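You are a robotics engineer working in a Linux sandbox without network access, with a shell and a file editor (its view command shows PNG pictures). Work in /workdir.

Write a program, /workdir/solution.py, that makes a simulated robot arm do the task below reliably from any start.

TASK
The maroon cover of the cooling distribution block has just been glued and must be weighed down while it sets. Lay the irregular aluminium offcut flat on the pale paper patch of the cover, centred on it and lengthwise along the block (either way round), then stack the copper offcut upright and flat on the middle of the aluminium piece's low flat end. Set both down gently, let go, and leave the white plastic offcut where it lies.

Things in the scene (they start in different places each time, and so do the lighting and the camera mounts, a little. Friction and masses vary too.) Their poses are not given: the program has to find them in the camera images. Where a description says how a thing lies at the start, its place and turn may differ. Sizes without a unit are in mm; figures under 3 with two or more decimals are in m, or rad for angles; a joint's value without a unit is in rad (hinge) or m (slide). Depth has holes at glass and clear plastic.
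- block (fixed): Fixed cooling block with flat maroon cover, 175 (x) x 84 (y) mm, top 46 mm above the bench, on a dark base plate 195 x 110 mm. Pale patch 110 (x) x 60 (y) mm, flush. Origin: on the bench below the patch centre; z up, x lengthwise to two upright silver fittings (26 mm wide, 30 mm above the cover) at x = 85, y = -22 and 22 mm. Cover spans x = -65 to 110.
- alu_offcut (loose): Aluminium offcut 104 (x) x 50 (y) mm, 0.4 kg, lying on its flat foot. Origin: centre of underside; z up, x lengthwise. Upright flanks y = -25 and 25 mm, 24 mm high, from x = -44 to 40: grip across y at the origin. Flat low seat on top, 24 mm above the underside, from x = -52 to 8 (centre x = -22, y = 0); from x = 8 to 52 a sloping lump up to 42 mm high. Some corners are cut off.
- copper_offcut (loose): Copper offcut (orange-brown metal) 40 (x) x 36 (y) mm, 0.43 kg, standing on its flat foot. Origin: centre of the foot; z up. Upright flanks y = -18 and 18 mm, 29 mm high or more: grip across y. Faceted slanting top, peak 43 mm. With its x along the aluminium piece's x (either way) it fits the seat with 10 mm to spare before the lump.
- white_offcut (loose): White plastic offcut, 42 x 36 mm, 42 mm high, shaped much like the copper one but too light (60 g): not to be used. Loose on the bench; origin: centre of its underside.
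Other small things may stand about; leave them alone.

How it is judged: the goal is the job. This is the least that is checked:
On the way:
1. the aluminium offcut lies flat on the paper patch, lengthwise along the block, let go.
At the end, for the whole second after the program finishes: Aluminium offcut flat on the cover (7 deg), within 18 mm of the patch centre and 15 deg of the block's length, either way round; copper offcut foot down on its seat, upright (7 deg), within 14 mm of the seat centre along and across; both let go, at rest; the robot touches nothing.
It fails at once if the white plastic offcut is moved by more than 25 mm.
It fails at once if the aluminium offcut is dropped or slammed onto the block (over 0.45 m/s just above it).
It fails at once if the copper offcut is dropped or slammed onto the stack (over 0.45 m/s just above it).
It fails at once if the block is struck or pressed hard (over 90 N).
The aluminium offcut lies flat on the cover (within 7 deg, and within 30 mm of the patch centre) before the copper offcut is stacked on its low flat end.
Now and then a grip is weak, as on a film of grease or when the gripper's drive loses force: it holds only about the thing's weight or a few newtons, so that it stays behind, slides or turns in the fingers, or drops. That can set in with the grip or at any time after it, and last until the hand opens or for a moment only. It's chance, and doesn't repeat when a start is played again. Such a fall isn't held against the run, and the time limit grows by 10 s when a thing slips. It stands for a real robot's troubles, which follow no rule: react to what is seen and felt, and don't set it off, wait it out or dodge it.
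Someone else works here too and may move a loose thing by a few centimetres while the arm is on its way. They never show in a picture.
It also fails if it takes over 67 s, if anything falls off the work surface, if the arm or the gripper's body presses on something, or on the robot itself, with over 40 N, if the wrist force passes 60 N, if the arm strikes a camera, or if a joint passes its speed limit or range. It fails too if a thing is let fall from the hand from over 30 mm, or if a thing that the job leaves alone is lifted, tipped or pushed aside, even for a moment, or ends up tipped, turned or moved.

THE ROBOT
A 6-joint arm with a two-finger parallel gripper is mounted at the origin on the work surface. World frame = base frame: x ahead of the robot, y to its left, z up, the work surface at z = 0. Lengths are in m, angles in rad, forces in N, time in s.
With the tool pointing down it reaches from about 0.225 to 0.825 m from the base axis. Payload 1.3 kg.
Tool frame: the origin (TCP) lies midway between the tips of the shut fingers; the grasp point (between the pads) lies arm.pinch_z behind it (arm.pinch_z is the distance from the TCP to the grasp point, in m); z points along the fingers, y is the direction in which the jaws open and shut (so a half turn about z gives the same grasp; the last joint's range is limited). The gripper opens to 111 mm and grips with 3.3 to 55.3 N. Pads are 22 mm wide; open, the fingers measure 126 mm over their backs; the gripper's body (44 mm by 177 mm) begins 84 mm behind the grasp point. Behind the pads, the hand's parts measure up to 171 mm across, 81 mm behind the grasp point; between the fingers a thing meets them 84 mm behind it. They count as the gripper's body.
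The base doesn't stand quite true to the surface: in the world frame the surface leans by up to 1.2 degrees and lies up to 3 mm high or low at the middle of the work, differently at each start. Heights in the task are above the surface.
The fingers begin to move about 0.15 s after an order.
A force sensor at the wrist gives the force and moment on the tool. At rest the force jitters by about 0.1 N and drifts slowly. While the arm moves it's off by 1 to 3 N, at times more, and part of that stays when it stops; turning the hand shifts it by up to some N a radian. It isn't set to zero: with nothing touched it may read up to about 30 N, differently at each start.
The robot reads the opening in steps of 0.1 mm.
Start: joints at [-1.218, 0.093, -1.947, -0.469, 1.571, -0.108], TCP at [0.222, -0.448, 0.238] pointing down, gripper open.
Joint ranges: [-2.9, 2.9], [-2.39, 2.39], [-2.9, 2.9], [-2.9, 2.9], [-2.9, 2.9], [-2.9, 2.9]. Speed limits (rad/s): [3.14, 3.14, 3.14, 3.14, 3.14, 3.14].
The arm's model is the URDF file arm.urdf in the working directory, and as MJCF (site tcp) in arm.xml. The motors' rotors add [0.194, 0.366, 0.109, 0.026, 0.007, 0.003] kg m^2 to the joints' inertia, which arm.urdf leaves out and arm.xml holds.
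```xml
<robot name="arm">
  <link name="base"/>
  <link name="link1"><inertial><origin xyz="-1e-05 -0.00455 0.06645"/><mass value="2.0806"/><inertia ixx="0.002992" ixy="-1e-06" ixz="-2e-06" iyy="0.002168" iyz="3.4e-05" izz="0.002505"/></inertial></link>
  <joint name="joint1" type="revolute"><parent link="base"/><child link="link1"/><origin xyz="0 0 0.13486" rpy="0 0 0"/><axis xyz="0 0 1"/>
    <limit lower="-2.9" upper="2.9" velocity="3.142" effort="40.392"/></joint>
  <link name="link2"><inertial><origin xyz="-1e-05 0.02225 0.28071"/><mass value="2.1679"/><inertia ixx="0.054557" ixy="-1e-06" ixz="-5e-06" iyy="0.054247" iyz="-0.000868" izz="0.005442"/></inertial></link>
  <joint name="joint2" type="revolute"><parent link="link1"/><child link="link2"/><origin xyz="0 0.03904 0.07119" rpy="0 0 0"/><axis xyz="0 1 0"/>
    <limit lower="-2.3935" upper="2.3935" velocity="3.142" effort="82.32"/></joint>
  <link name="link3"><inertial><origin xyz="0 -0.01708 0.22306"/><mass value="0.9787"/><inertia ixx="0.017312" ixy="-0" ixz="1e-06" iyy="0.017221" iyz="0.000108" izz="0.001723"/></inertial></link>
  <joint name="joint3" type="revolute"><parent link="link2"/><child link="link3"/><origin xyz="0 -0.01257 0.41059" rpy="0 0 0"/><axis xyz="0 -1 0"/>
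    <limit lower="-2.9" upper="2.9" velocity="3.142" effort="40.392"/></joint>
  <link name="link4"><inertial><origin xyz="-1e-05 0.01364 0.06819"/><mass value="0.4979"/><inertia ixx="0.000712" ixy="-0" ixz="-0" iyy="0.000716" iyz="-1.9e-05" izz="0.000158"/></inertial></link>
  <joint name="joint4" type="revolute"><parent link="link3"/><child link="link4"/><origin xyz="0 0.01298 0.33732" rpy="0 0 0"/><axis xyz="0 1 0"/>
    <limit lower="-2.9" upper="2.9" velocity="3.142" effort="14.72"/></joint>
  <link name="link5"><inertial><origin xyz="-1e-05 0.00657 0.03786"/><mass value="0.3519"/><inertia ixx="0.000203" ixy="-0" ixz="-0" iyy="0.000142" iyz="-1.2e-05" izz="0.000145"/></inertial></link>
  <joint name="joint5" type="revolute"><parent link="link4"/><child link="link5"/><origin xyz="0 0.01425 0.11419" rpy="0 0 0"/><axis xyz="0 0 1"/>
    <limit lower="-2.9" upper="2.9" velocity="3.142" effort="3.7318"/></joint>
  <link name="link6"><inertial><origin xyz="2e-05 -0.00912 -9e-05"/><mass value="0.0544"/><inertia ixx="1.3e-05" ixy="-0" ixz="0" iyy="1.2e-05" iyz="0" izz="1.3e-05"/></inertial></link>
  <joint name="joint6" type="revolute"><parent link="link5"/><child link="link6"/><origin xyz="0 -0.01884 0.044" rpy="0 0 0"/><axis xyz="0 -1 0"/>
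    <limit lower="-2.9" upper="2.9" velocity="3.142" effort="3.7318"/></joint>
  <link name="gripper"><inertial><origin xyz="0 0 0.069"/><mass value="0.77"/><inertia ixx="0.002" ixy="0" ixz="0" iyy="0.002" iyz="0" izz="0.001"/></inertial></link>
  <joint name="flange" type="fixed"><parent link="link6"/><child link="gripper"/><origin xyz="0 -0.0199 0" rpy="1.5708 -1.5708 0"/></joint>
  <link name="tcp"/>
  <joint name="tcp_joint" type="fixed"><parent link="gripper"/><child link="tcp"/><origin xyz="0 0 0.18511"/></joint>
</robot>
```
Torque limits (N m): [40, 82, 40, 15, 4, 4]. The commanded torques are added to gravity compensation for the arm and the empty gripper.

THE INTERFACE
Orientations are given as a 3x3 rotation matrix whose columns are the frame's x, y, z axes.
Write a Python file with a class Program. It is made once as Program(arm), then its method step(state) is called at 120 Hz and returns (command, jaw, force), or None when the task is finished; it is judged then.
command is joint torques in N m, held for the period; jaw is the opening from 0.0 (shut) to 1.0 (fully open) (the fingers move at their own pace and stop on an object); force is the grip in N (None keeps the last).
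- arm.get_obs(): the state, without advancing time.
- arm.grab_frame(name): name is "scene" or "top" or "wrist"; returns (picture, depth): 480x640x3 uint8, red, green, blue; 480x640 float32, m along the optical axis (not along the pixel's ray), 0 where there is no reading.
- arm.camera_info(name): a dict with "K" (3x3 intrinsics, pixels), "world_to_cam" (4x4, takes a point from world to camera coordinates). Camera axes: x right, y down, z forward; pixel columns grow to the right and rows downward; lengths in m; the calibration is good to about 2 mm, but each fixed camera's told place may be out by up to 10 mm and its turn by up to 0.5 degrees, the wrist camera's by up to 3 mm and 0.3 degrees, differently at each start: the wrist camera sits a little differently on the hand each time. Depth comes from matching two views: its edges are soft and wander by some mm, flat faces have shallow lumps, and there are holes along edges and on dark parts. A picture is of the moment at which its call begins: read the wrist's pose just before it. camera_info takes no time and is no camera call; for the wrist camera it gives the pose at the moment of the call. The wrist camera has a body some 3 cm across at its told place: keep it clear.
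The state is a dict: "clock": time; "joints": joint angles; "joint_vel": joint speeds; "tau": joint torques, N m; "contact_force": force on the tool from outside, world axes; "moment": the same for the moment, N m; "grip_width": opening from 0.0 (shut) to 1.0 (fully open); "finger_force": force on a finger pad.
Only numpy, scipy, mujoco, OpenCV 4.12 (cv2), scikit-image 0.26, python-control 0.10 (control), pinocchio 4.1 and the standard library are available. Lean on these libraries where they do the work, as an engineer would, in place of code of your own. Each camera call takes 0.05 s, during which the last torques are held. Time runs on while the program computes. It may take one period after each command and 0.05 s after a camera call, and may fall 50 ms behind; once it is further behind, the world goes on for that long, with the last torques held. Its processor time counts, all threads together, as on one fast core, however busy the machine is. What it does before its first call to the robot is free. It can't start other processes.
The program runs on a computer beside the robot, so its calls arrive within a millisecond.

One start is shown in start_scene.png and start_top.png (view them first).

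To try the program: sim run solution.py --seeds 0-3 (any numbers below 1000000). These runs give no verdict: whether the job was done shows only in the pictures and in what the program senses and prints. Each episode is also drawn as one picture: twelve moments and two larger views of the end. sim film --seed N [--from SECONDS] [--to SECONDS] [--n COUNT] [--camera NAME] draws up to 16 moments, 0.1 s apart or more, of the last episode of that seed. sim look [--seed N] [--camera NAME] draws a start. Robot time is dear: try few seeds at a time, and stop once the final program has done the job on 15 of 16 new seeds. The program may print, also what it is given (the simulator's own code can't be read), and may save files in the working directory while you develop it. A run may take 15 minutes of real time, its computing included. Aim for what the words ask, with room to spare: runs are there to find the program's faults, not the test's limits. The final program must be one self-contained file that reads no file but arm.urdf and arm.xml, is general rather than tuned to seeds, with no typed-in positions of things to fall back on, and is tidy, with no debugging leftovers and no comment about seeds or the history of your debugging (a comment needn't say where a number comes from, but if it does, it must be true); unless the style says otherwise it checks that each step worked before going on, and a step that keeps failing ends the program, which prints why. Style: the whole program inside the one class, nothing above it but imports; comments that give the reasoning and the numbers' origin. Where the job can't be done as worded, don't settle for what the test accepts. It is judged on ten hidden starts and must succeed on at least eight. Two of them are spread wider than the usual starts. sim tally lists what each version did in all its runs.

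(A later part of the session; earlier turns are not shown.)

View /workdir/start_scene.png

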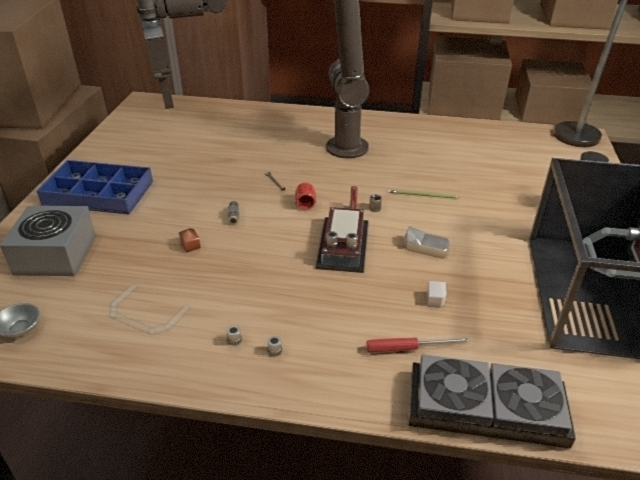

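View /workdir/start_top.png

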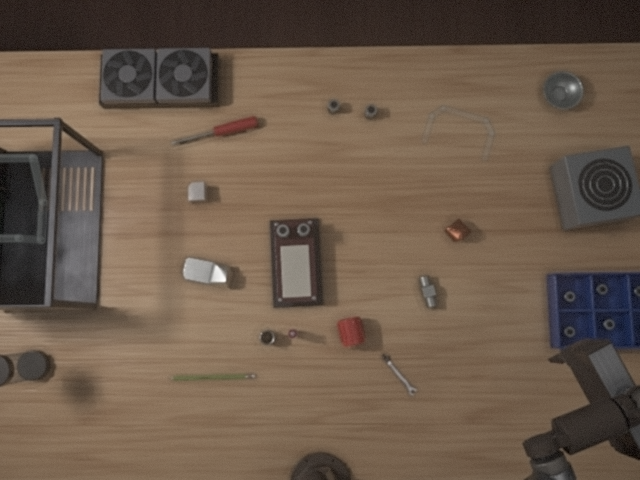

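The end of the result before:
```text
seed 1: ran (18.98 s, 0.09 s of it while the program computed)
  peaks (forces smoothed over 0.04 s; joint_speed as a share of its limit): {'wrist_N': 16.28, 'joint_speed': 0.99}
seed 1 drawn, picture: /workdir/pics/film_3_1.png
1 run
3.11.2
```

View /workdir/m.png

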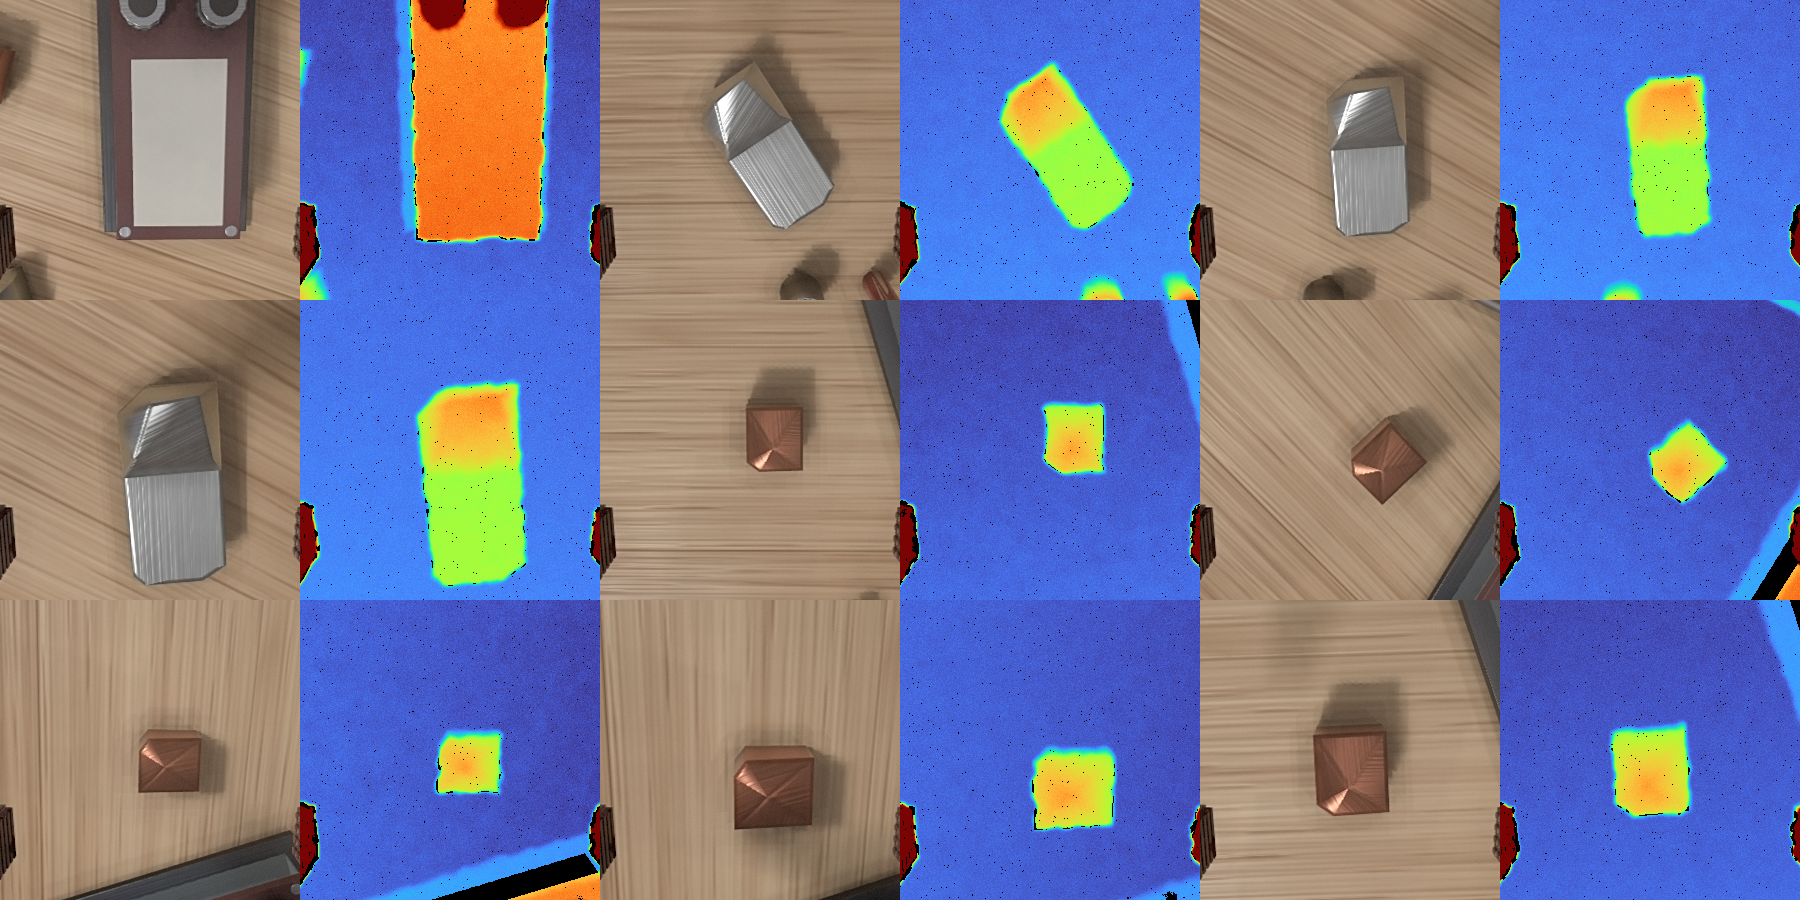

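```bash
cd /workdir; cat > pl.py <<'E'
import pickle,sys,numpy as np,matplotlib;matplotlib.use('Agg');import matplotlib.pyplot as P
log,fr=pickle.load(open(sys.argv[1],'rb'))[:2]
if len(sys.argv)>2: log=[l for l in log if float(sys.argv[2])<l['clock']<float(sys.argv[3])]
g=lambda k:np.array([l[k] for l in log]);t=g('clock')
S=[('e',g('q')-g('joints')),('vel',g('joint_vel')),('perr mm',1e3*(g('pr')-g('p'))),('p',g('p')),('cmd-ff',g('cmd')-g('ff')),('F',g('contact_force')-g('contact_force')[0]),('M',g('moment')-g('moment')[0]),('grip',np.c_[g('grip_width')*111,g('finger_force')])]
f,a=P.subplots(len(S),1,figsize=(17,16),sharex=True)
for x,(n,v) in zip(a,S): x.plot(t,v,lw=.8);x.set_ylabel(n);x.grid()
a[0].legend(list('123456'));P.tight_layout();P.savefig('m.png')
E
python3 pl.py data/q.pkl
```

View /workdir/m.png

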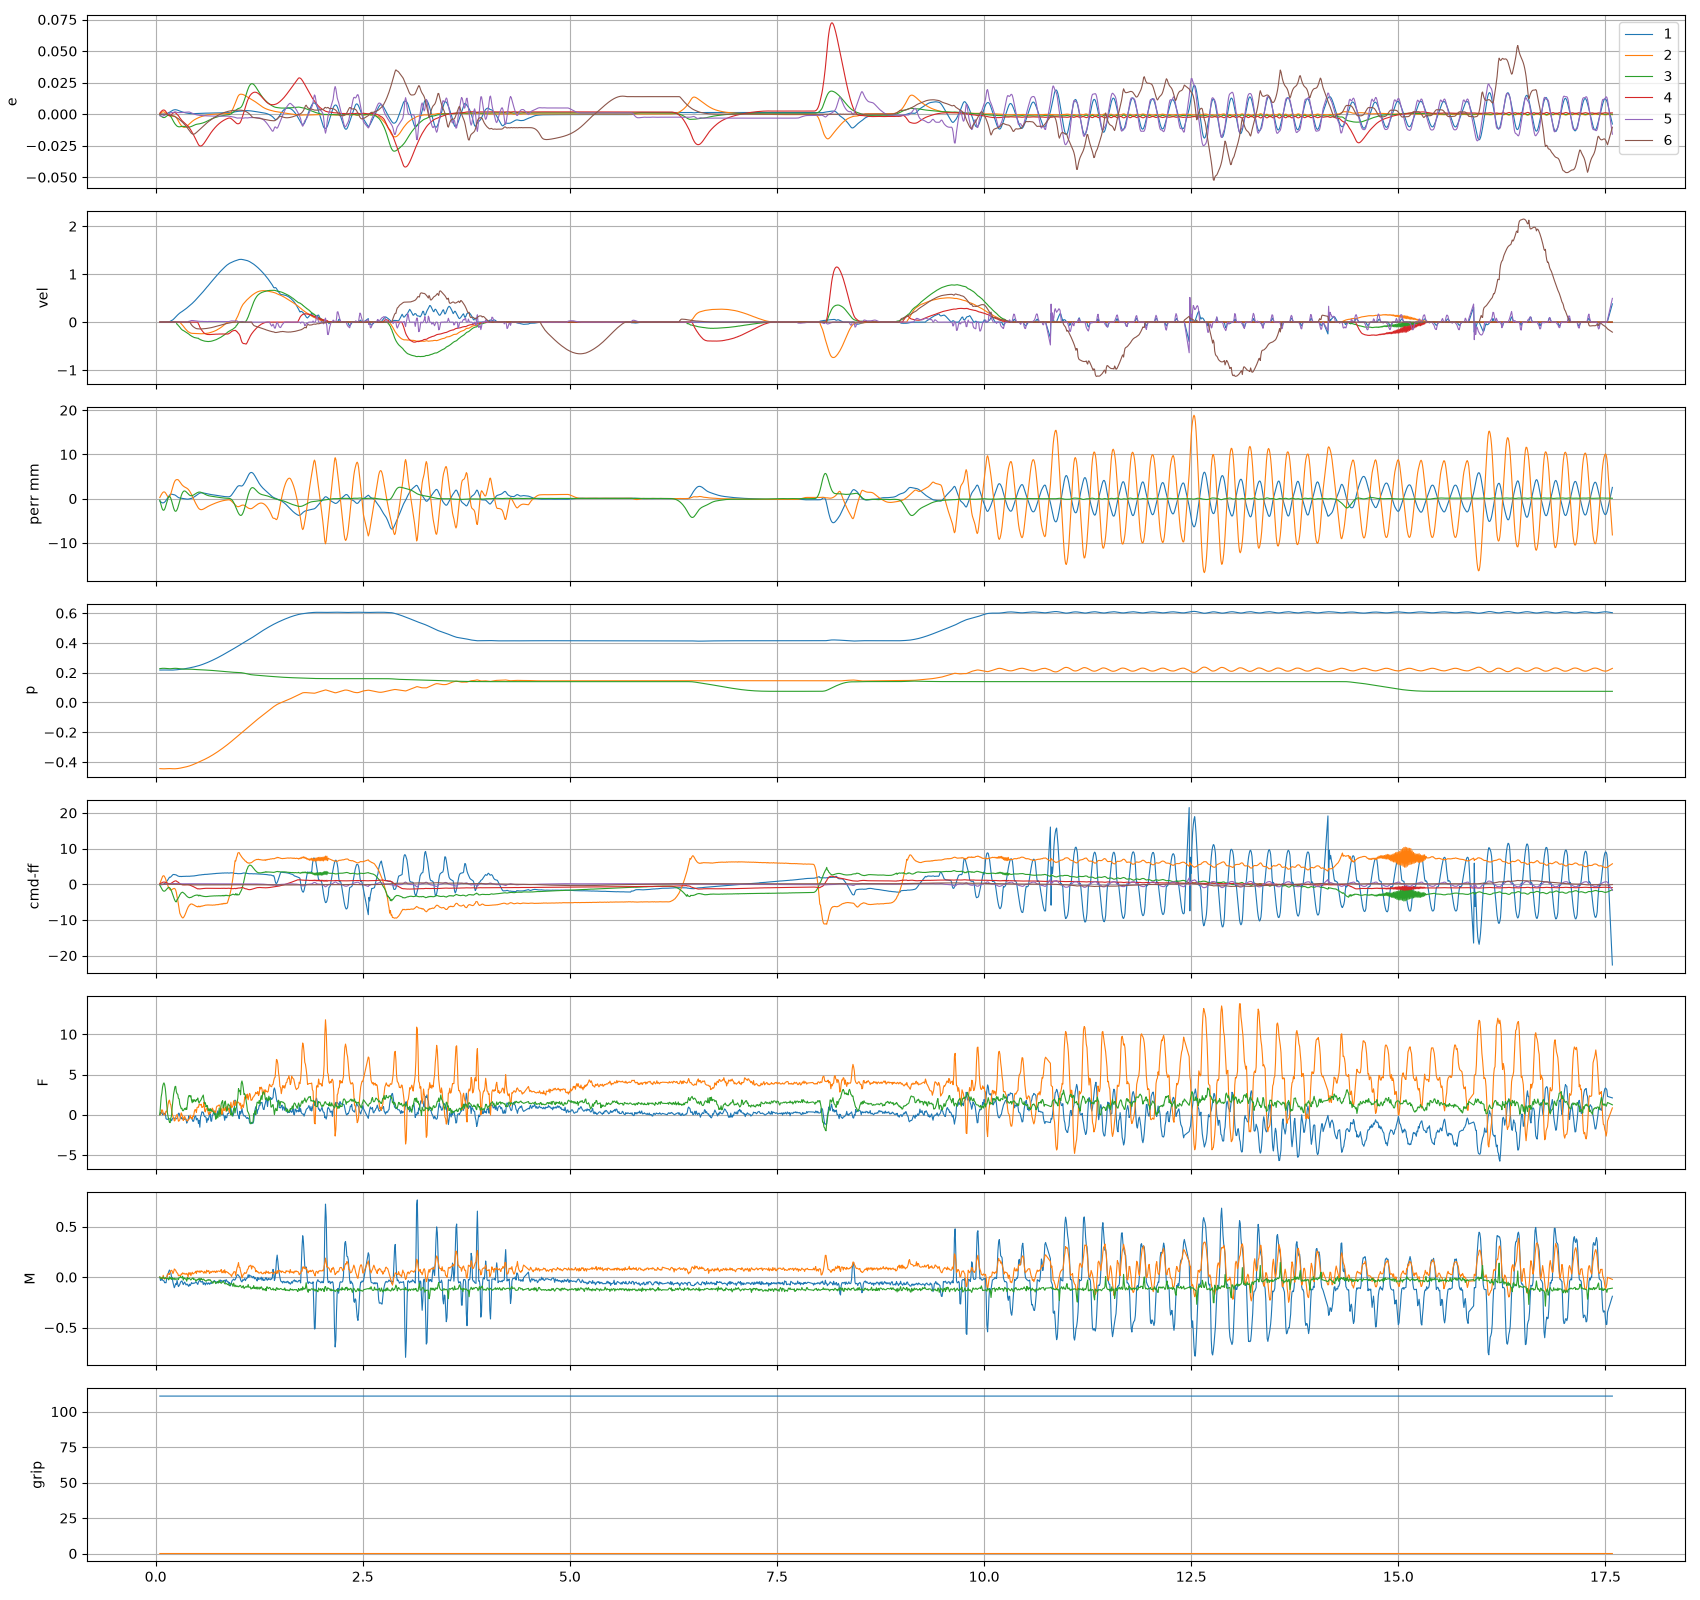

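```bash
cd /workdir; cat > id.py <<'E'
import pickle,sys,numpy as np,mujoco,matplotlib;matplotlib.use('Agg');import matplotlib.pyplot as P
np.set_printoptions(precision=3,suppress=True)
log,fr=pickle.load(open('data/q.pkl','rb'))
g=lambda k:np.array([l[k] for l in log]);t=g('clock');q=g('joints');v=g('joint_vel');cmd=g('cmd');tau=g('tau')
m=mujoco.MjModel.from_xml_path('arm.xml');d=mujoco.MjData(m)
a=np.gradient(v,t,axis=0);G=[];ID=[]
for i in range(len(t)):
    d.qpos[:]=q[i];d.qvel[:]=0;d.qacc[:]=0;mujoco.mj_inverse(m,d);G.append(d.qfrc_inverse.copy())
    d.qvel[:]=v[i];d.qacc[:]=a[i];mujoco.mj_inverse(m,d);ID.append(d.qfrc_inverse-G[-1])
G=np.array(G);ID=np.array(ID)
M=np.zeros((6,6))
for i in range(6): mujoco.mj_mulM(m,d,M[i],np.eye(6)[i])
print(M)
f,A=P.subplots(6,4,figsize=(20,16))
for j in range(6):
    k=(t>11.5)&(t<12.1) if j in(0,4,5) else (t>14.9)&(t<15.2)
    A[j,0].plot(t[k],cmd[k,j],'.-',t[k],(tau-G)[k,j],'.-',t[k],ID[k,j])
    A[j,1].plot(t[k],v[k,j],'.-',t[k],np.gradient(q[:,j],t)[k])
    A[j,2].plot(t[k],q[k,j],'.-')
    k=(t<9.7)&((t<1.5)|(t>4.5)) if j in (0,4) else t<14
    A[j,3].plot(v[k,j],(cmd-ID)[k,j],'.',ms=2);A[j,3].grid()
P.tight_layout();P.savefig('m.png')
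E
python3 id.py
```

View /workdir/m.png

```text
[[ 1.098 -0.036 -0.028  0.005  0.053 -0.001]
 [-0.036  1.442 -0.423  0.141 -0.001  0.   ]
 [-0.028 -0.423  0.552 -0.115  0.001 -0.   ]
 [ 0.005  0.141 -0.115  0.069 -0.     0.   ]
 [ 0.053 -0.001  0.001 -0.     0.018  0.   ]
 [-0.001  0.    -0.     0.     0.     0.004]]
```

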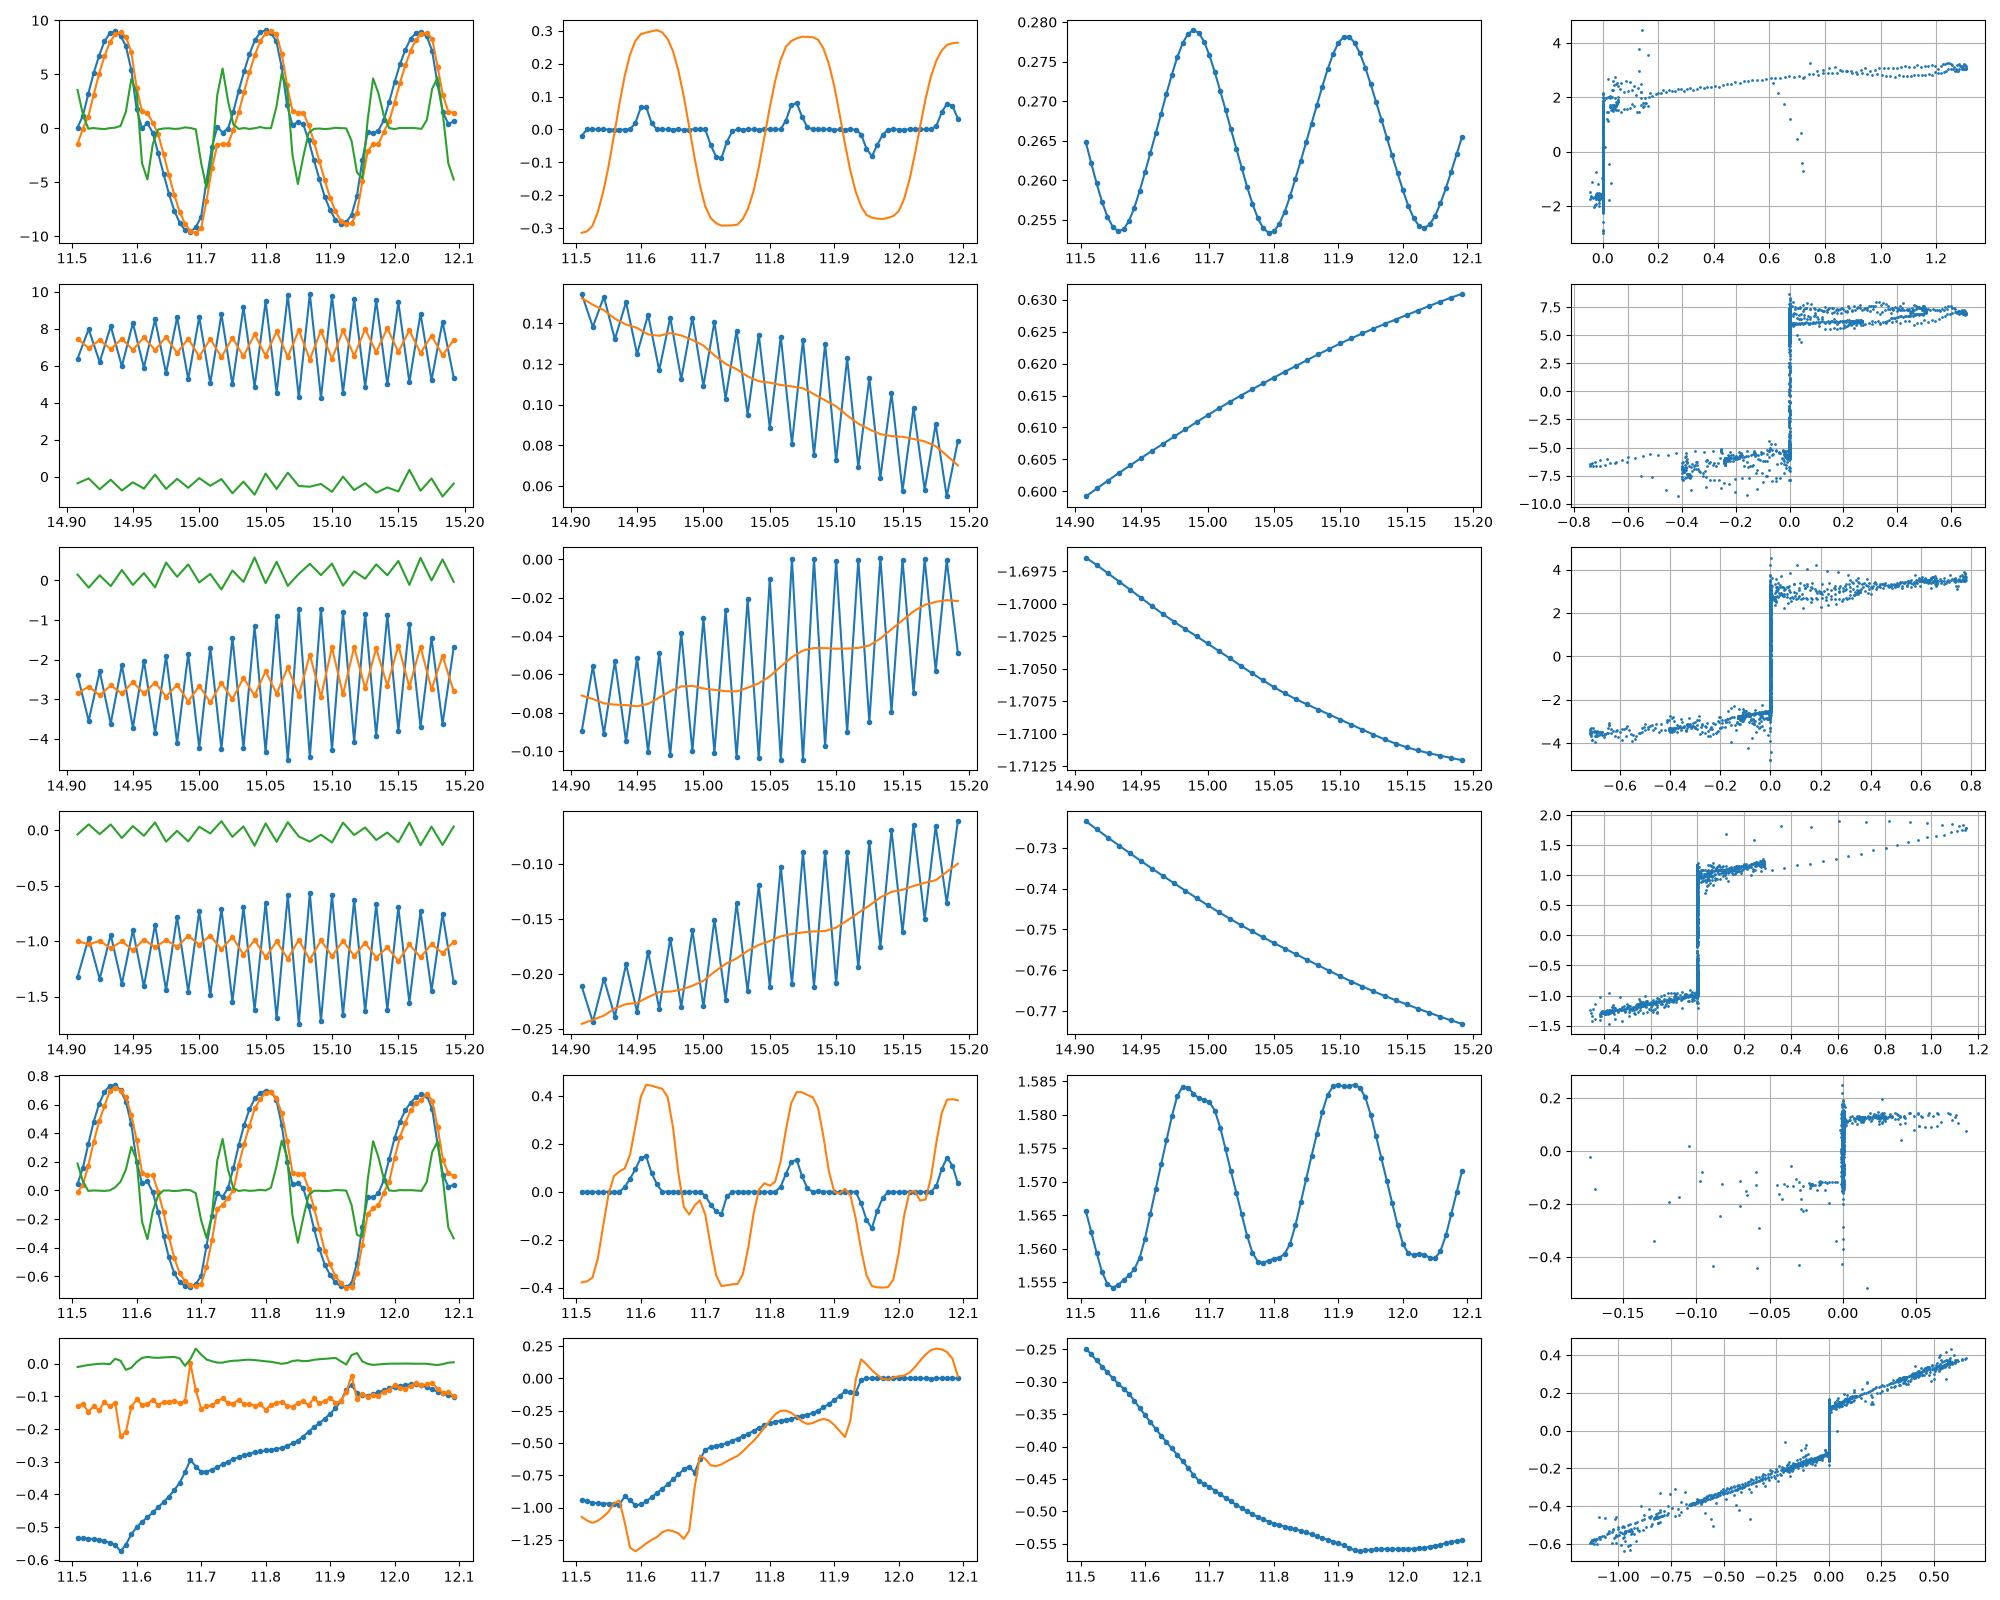

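```bash
cd /workdir; cat > id2.py <<'E'
exec(open('id.py').read().split('f,A=')[0])
from scipy.signal import savgol_filter as sg
arm=m.dof_armature.copy()
vl=sg(q,7,3,deriv=1,delta=1/120,axis=0);al=sg(q,7,3,deriv=2,delta=1/120,axis=0);L=[]
for i in range(len(t)):
    d.qpos[:]=q[i];d.qvel[:]=vl[i];d.qacc[:]=al[i];mujoco.mj_inverse(m,d);L.append(d.qfrc_inverse-arm*al[i])
L=np.array(L)
th=np.vstack([np.zeros(6),np.cumsum((v[1:]+v[:-1])/2*np.diff(t)[:,None],0)])+q[0]
f,A=P.subplots(6,3,figsize=(20,16))
ok=np.ones(len(t),bool)
for i in np.where(np.diff(t)>.01)[0]: ok[max(i-4,0):i+5]=0
for j in range(6):
    k=(t>11)&(t<12.3) if j in(0,4,5) else (t>6)&(t<9)&ok
    A[j,0].plot((th-q)[k,j],L[k,j],'.-',lw=.3);A[j,0].grid()
    A[j,1].plot(t,(th-q)[:,j]);A[j,1].grid()
    k=(abs(v[:,j])>.05)&ok&(t<14)
    y=(cmd+G-L-arm*a)[k,j]
    X=np.c_[np.sign(v[k,j]),v[k,j],np.sign(v[k,j])*abs(L[k,j]),np.ones(k.sum())]
    c=np.linalg.lstsq(X,y,rcond=None)[0];print(j,c,np.std(y-X@c), 'noise',np.std(np.diff(q[(t>7.5)&(t<7.7),j]))*1e6)
    A[j,2].plot(L[k,j],y-c[1]*v[k,j],'.',ms=2)
P.tight_layout();P.savefig('m.png')
E
python3 id2.py
```

View /workdir/m.png

```text
[[ 1.098 -0.036 -0.028  0.005  0.053 -0.001]
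 [-0.036  1.442 -0.423  0.141 -0.001  0.   ]
 [-0.028 -0.423  0.552 -0.115  0.001 -0.   ]
 [ 0.005  0.141 -0.115  0.069 -0.     0.   ]
 [ 0.053 -0.001  0.001 -0.     0.018  0.   ]
 [-0.001  0.    -0.     0.     0.     0.004]]
0 [0.493 1.402 0.089 0.914] 0.8505534359888723 noise 3.972338680475712
1 [3.913 1.285 0.198 0.017] 0.19415541156690766 noise 5.7232280682145475
2 [ 1.574  0.939  0.165 -0.002] 0.10309502727923632 noise 6.648134638612808
3 [0.194 0.785 0.368 0.002] 0.05069735928499609 noise 8.576060112104422
4 [ 0.069 -0.242  0.142  0.008] 0.08530145348553497 noise 9.699277168330934
5 [0.122 0.415 0.129 0.   ] 0.01952286503504248 noise 2.1249861291876804
```

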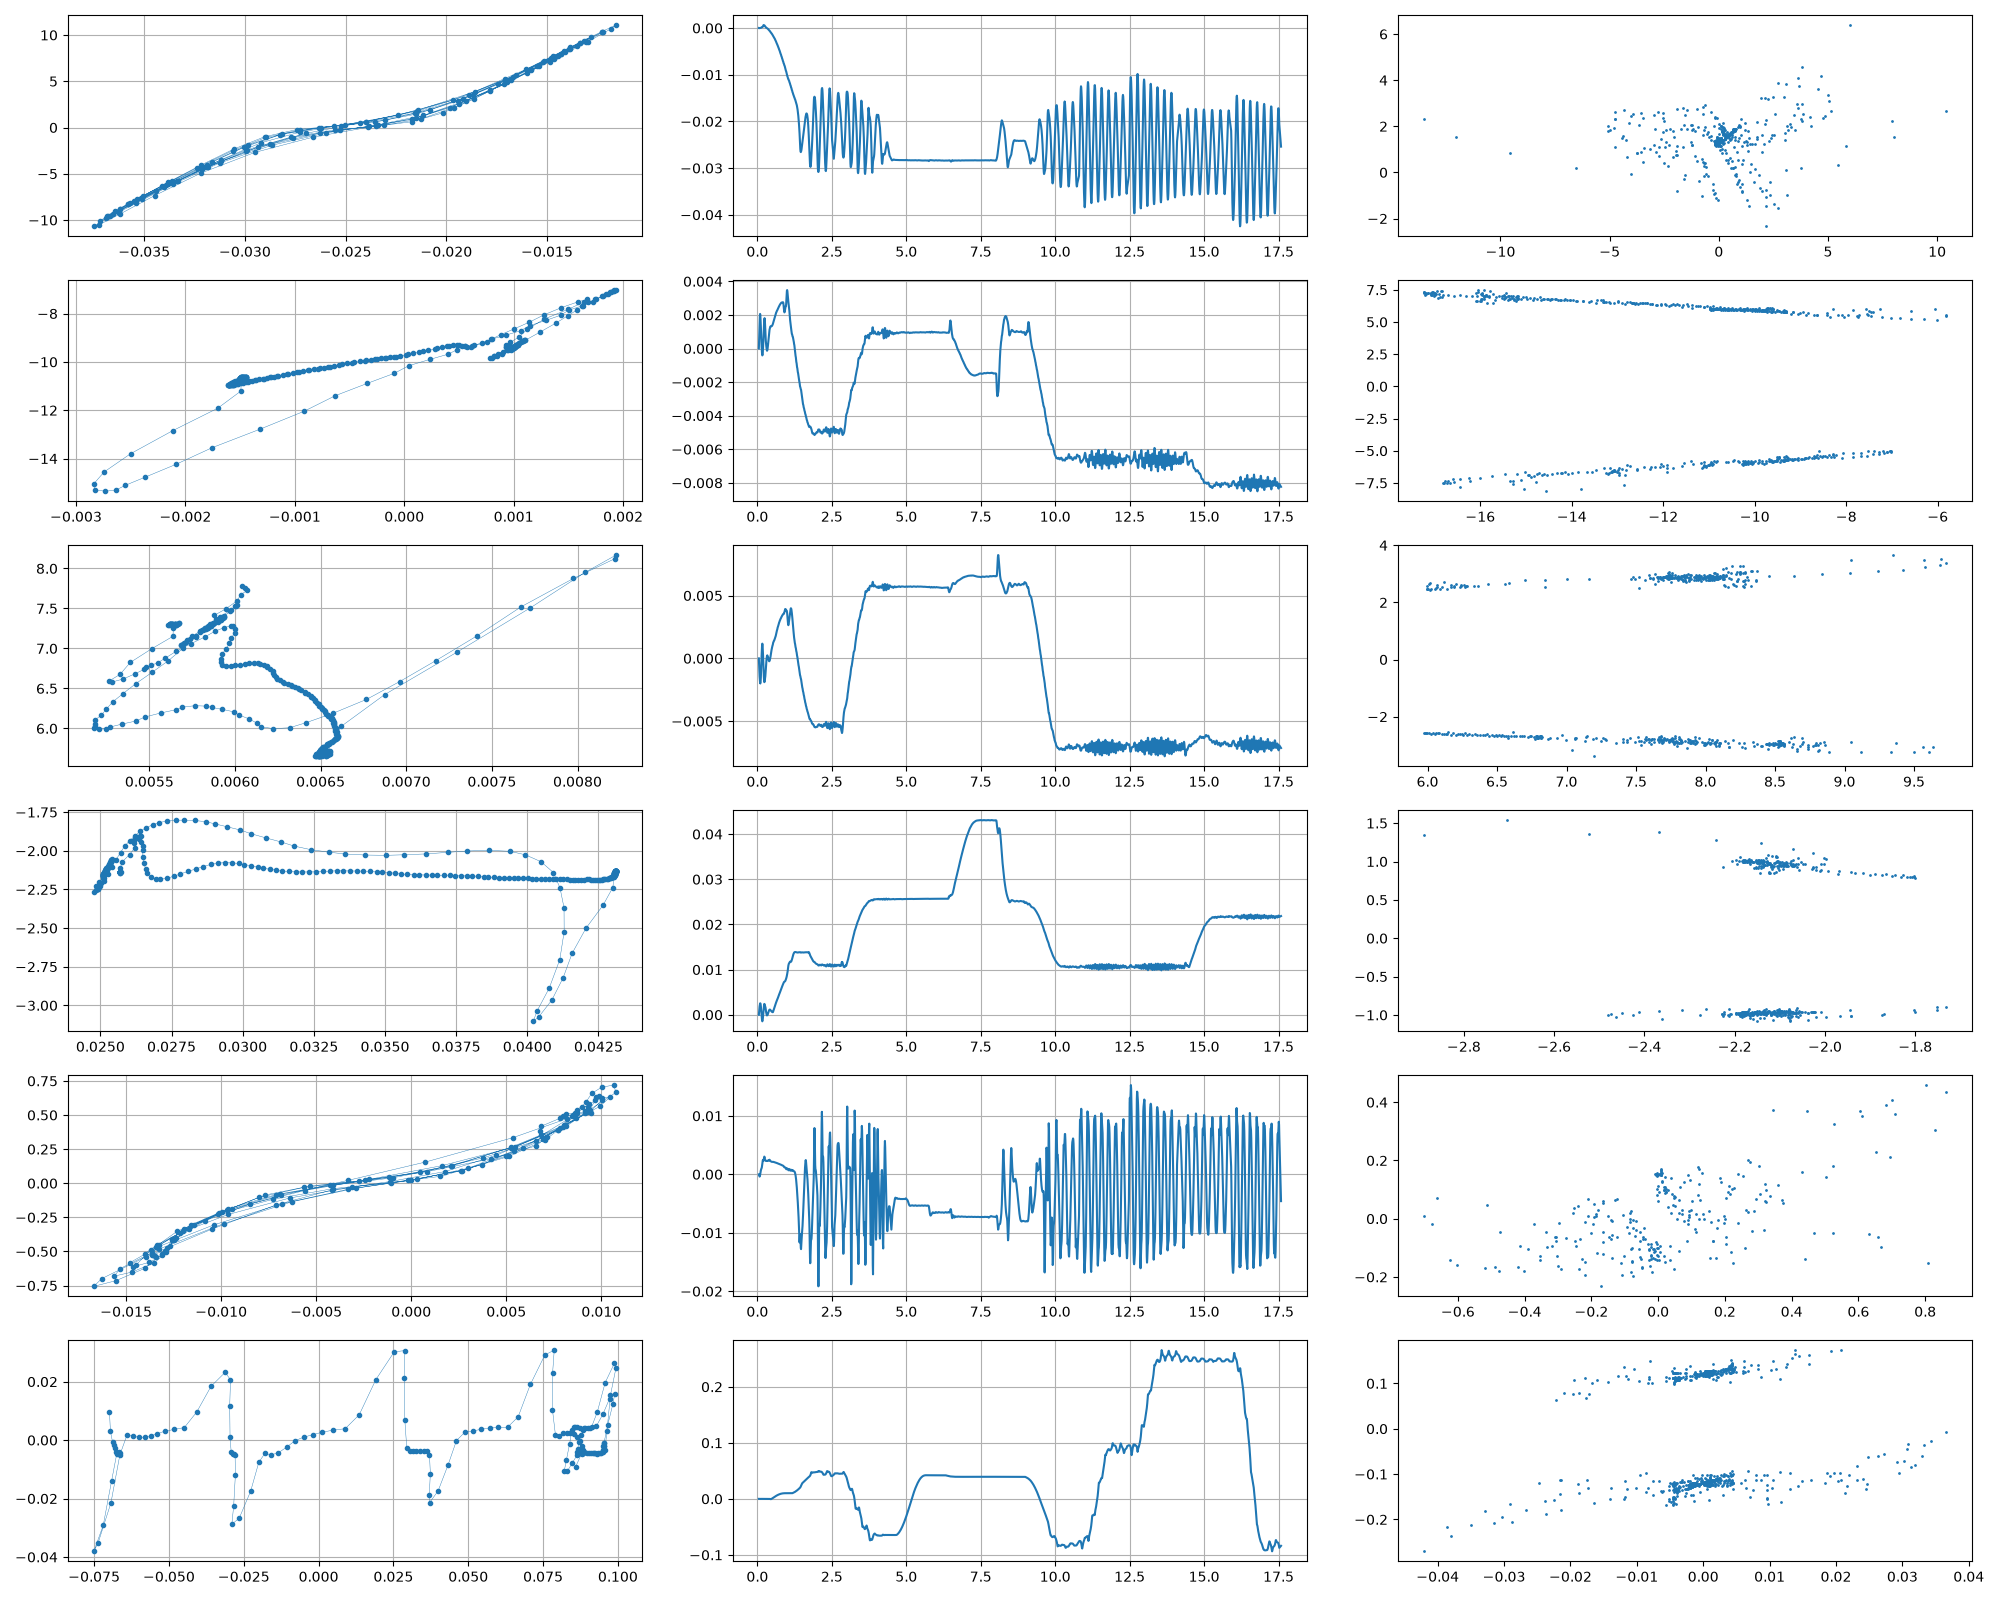

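```bash
cd /workdir; cat > v3.py <<'E'
import pickle,numpy as np,cv2,matplotlib;matplotlib.use('Agg');import matplotlib.pyplot as Pl
log,fr=pickle.load(open('data/q.pkl','rb'))
f,A=Pl.subplots(4,4,figsize=(22,17))
for row,i in enumerate((3,4,8,9)):
    n,st,ci,im,z=fr[i]
    K=ci['K'];T=np.linalg.inv(ci['world_to_cam']);v,u=np.mgrid[:480,:640]
    P=np.stack([(u-K[0,2])/K[0,0]*z,(v-K[1,2])/K[1,1]*z,z],-1)@T[:3,:3].T+T[:3,3]
    Q=P[(z>0)&(P[...,2]<.015)][::20];X=np.c_[Q[:,:2],np.ones(len(Q))];k=np.ones(len(Q),bool)
    for _ in range(4): c=np.linalg.lstsq(X[k],Q[k,2],rcond=None)[0];k=abs(X@c-Q[:,2])<.002
    print(c)
    h=P[...,2]-P[...,:2]@c[:2]-c[2]
    N,L,S,C=cv2.connectedComponentsWithStats(((z>0)&(h>.008)&(h<.06)).astype(np.uint8))
    j=min((j for j in range(1,N) if S[j,4]>500),key=lambda j:np.hypot(*(C[j]-[330,250])))
    p=np.c_[P[L==j][:,:2],h[L==j]]*1e3
    (cx,cy),(a,b),an=cv2.minAreaRect(p[p[:,2]>(21 if row<2 else 26),:2].astype(np.float32));print(cx,cy,a,b,an)
    an=np.radians(an+(90 if a<b else 0)); an=(an+np.pi/2)%np.pi-np.pi/2
    x=(p[:,0]-cx)*np.cos(an)+(p[:,1]-cy)*np.sin(an);y=-(p[:,0]-cx)*np.sin(an)+(p[:,1]-cy)*np.cos(an)
    o=np.argsort(p[:,2]);s=A[row,0].scatter(x[o],y[o],c=p[o,2],s=14,cmap='nipy_spectral',vmin=18,vmax=45);Pl.colorbar(s)
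    A[row,1].scatter(x,p[:,2],c=y,s=2);A[row,2].scatter(y,p[:,2],c=x,s=2)
    for a in A[row,:3]:a.set_aspect(1);a.grid()
    A[row,3].imshow(im[S[j,1]-15:S[j,1]+S[j,3]+15,S[j,0]-15:S[j,0]+S[j,2]+15])
Pl.tight_layout();Pl.savefig('m.png',dpi=90)
E
python3 v3.py
```

View /workdir/m.png

```text
[-0.01768077 -0.00201061  0.00780008]
418.2200927734375 139.36569213867188 105.42339324951172 50.921077728271484 33.719703674316406
[-0.01760643 -0.00223199  0.00822041]
417.4111633300781 139.20765686035156 106.11517333984375 50.411869049072266 33.302490234375
[-0.01654604 -0.00245585  0.00778985]
614.8760375976562 212.49435424804688 41.13761520385742 39.58631134033203 3.1013858318328857
[-0.0180399  -0.00155164  0.00848986]
614.914794921875 218.88563537597656 43.71839141845703 37.35448455810547 1.0881500244140625
```

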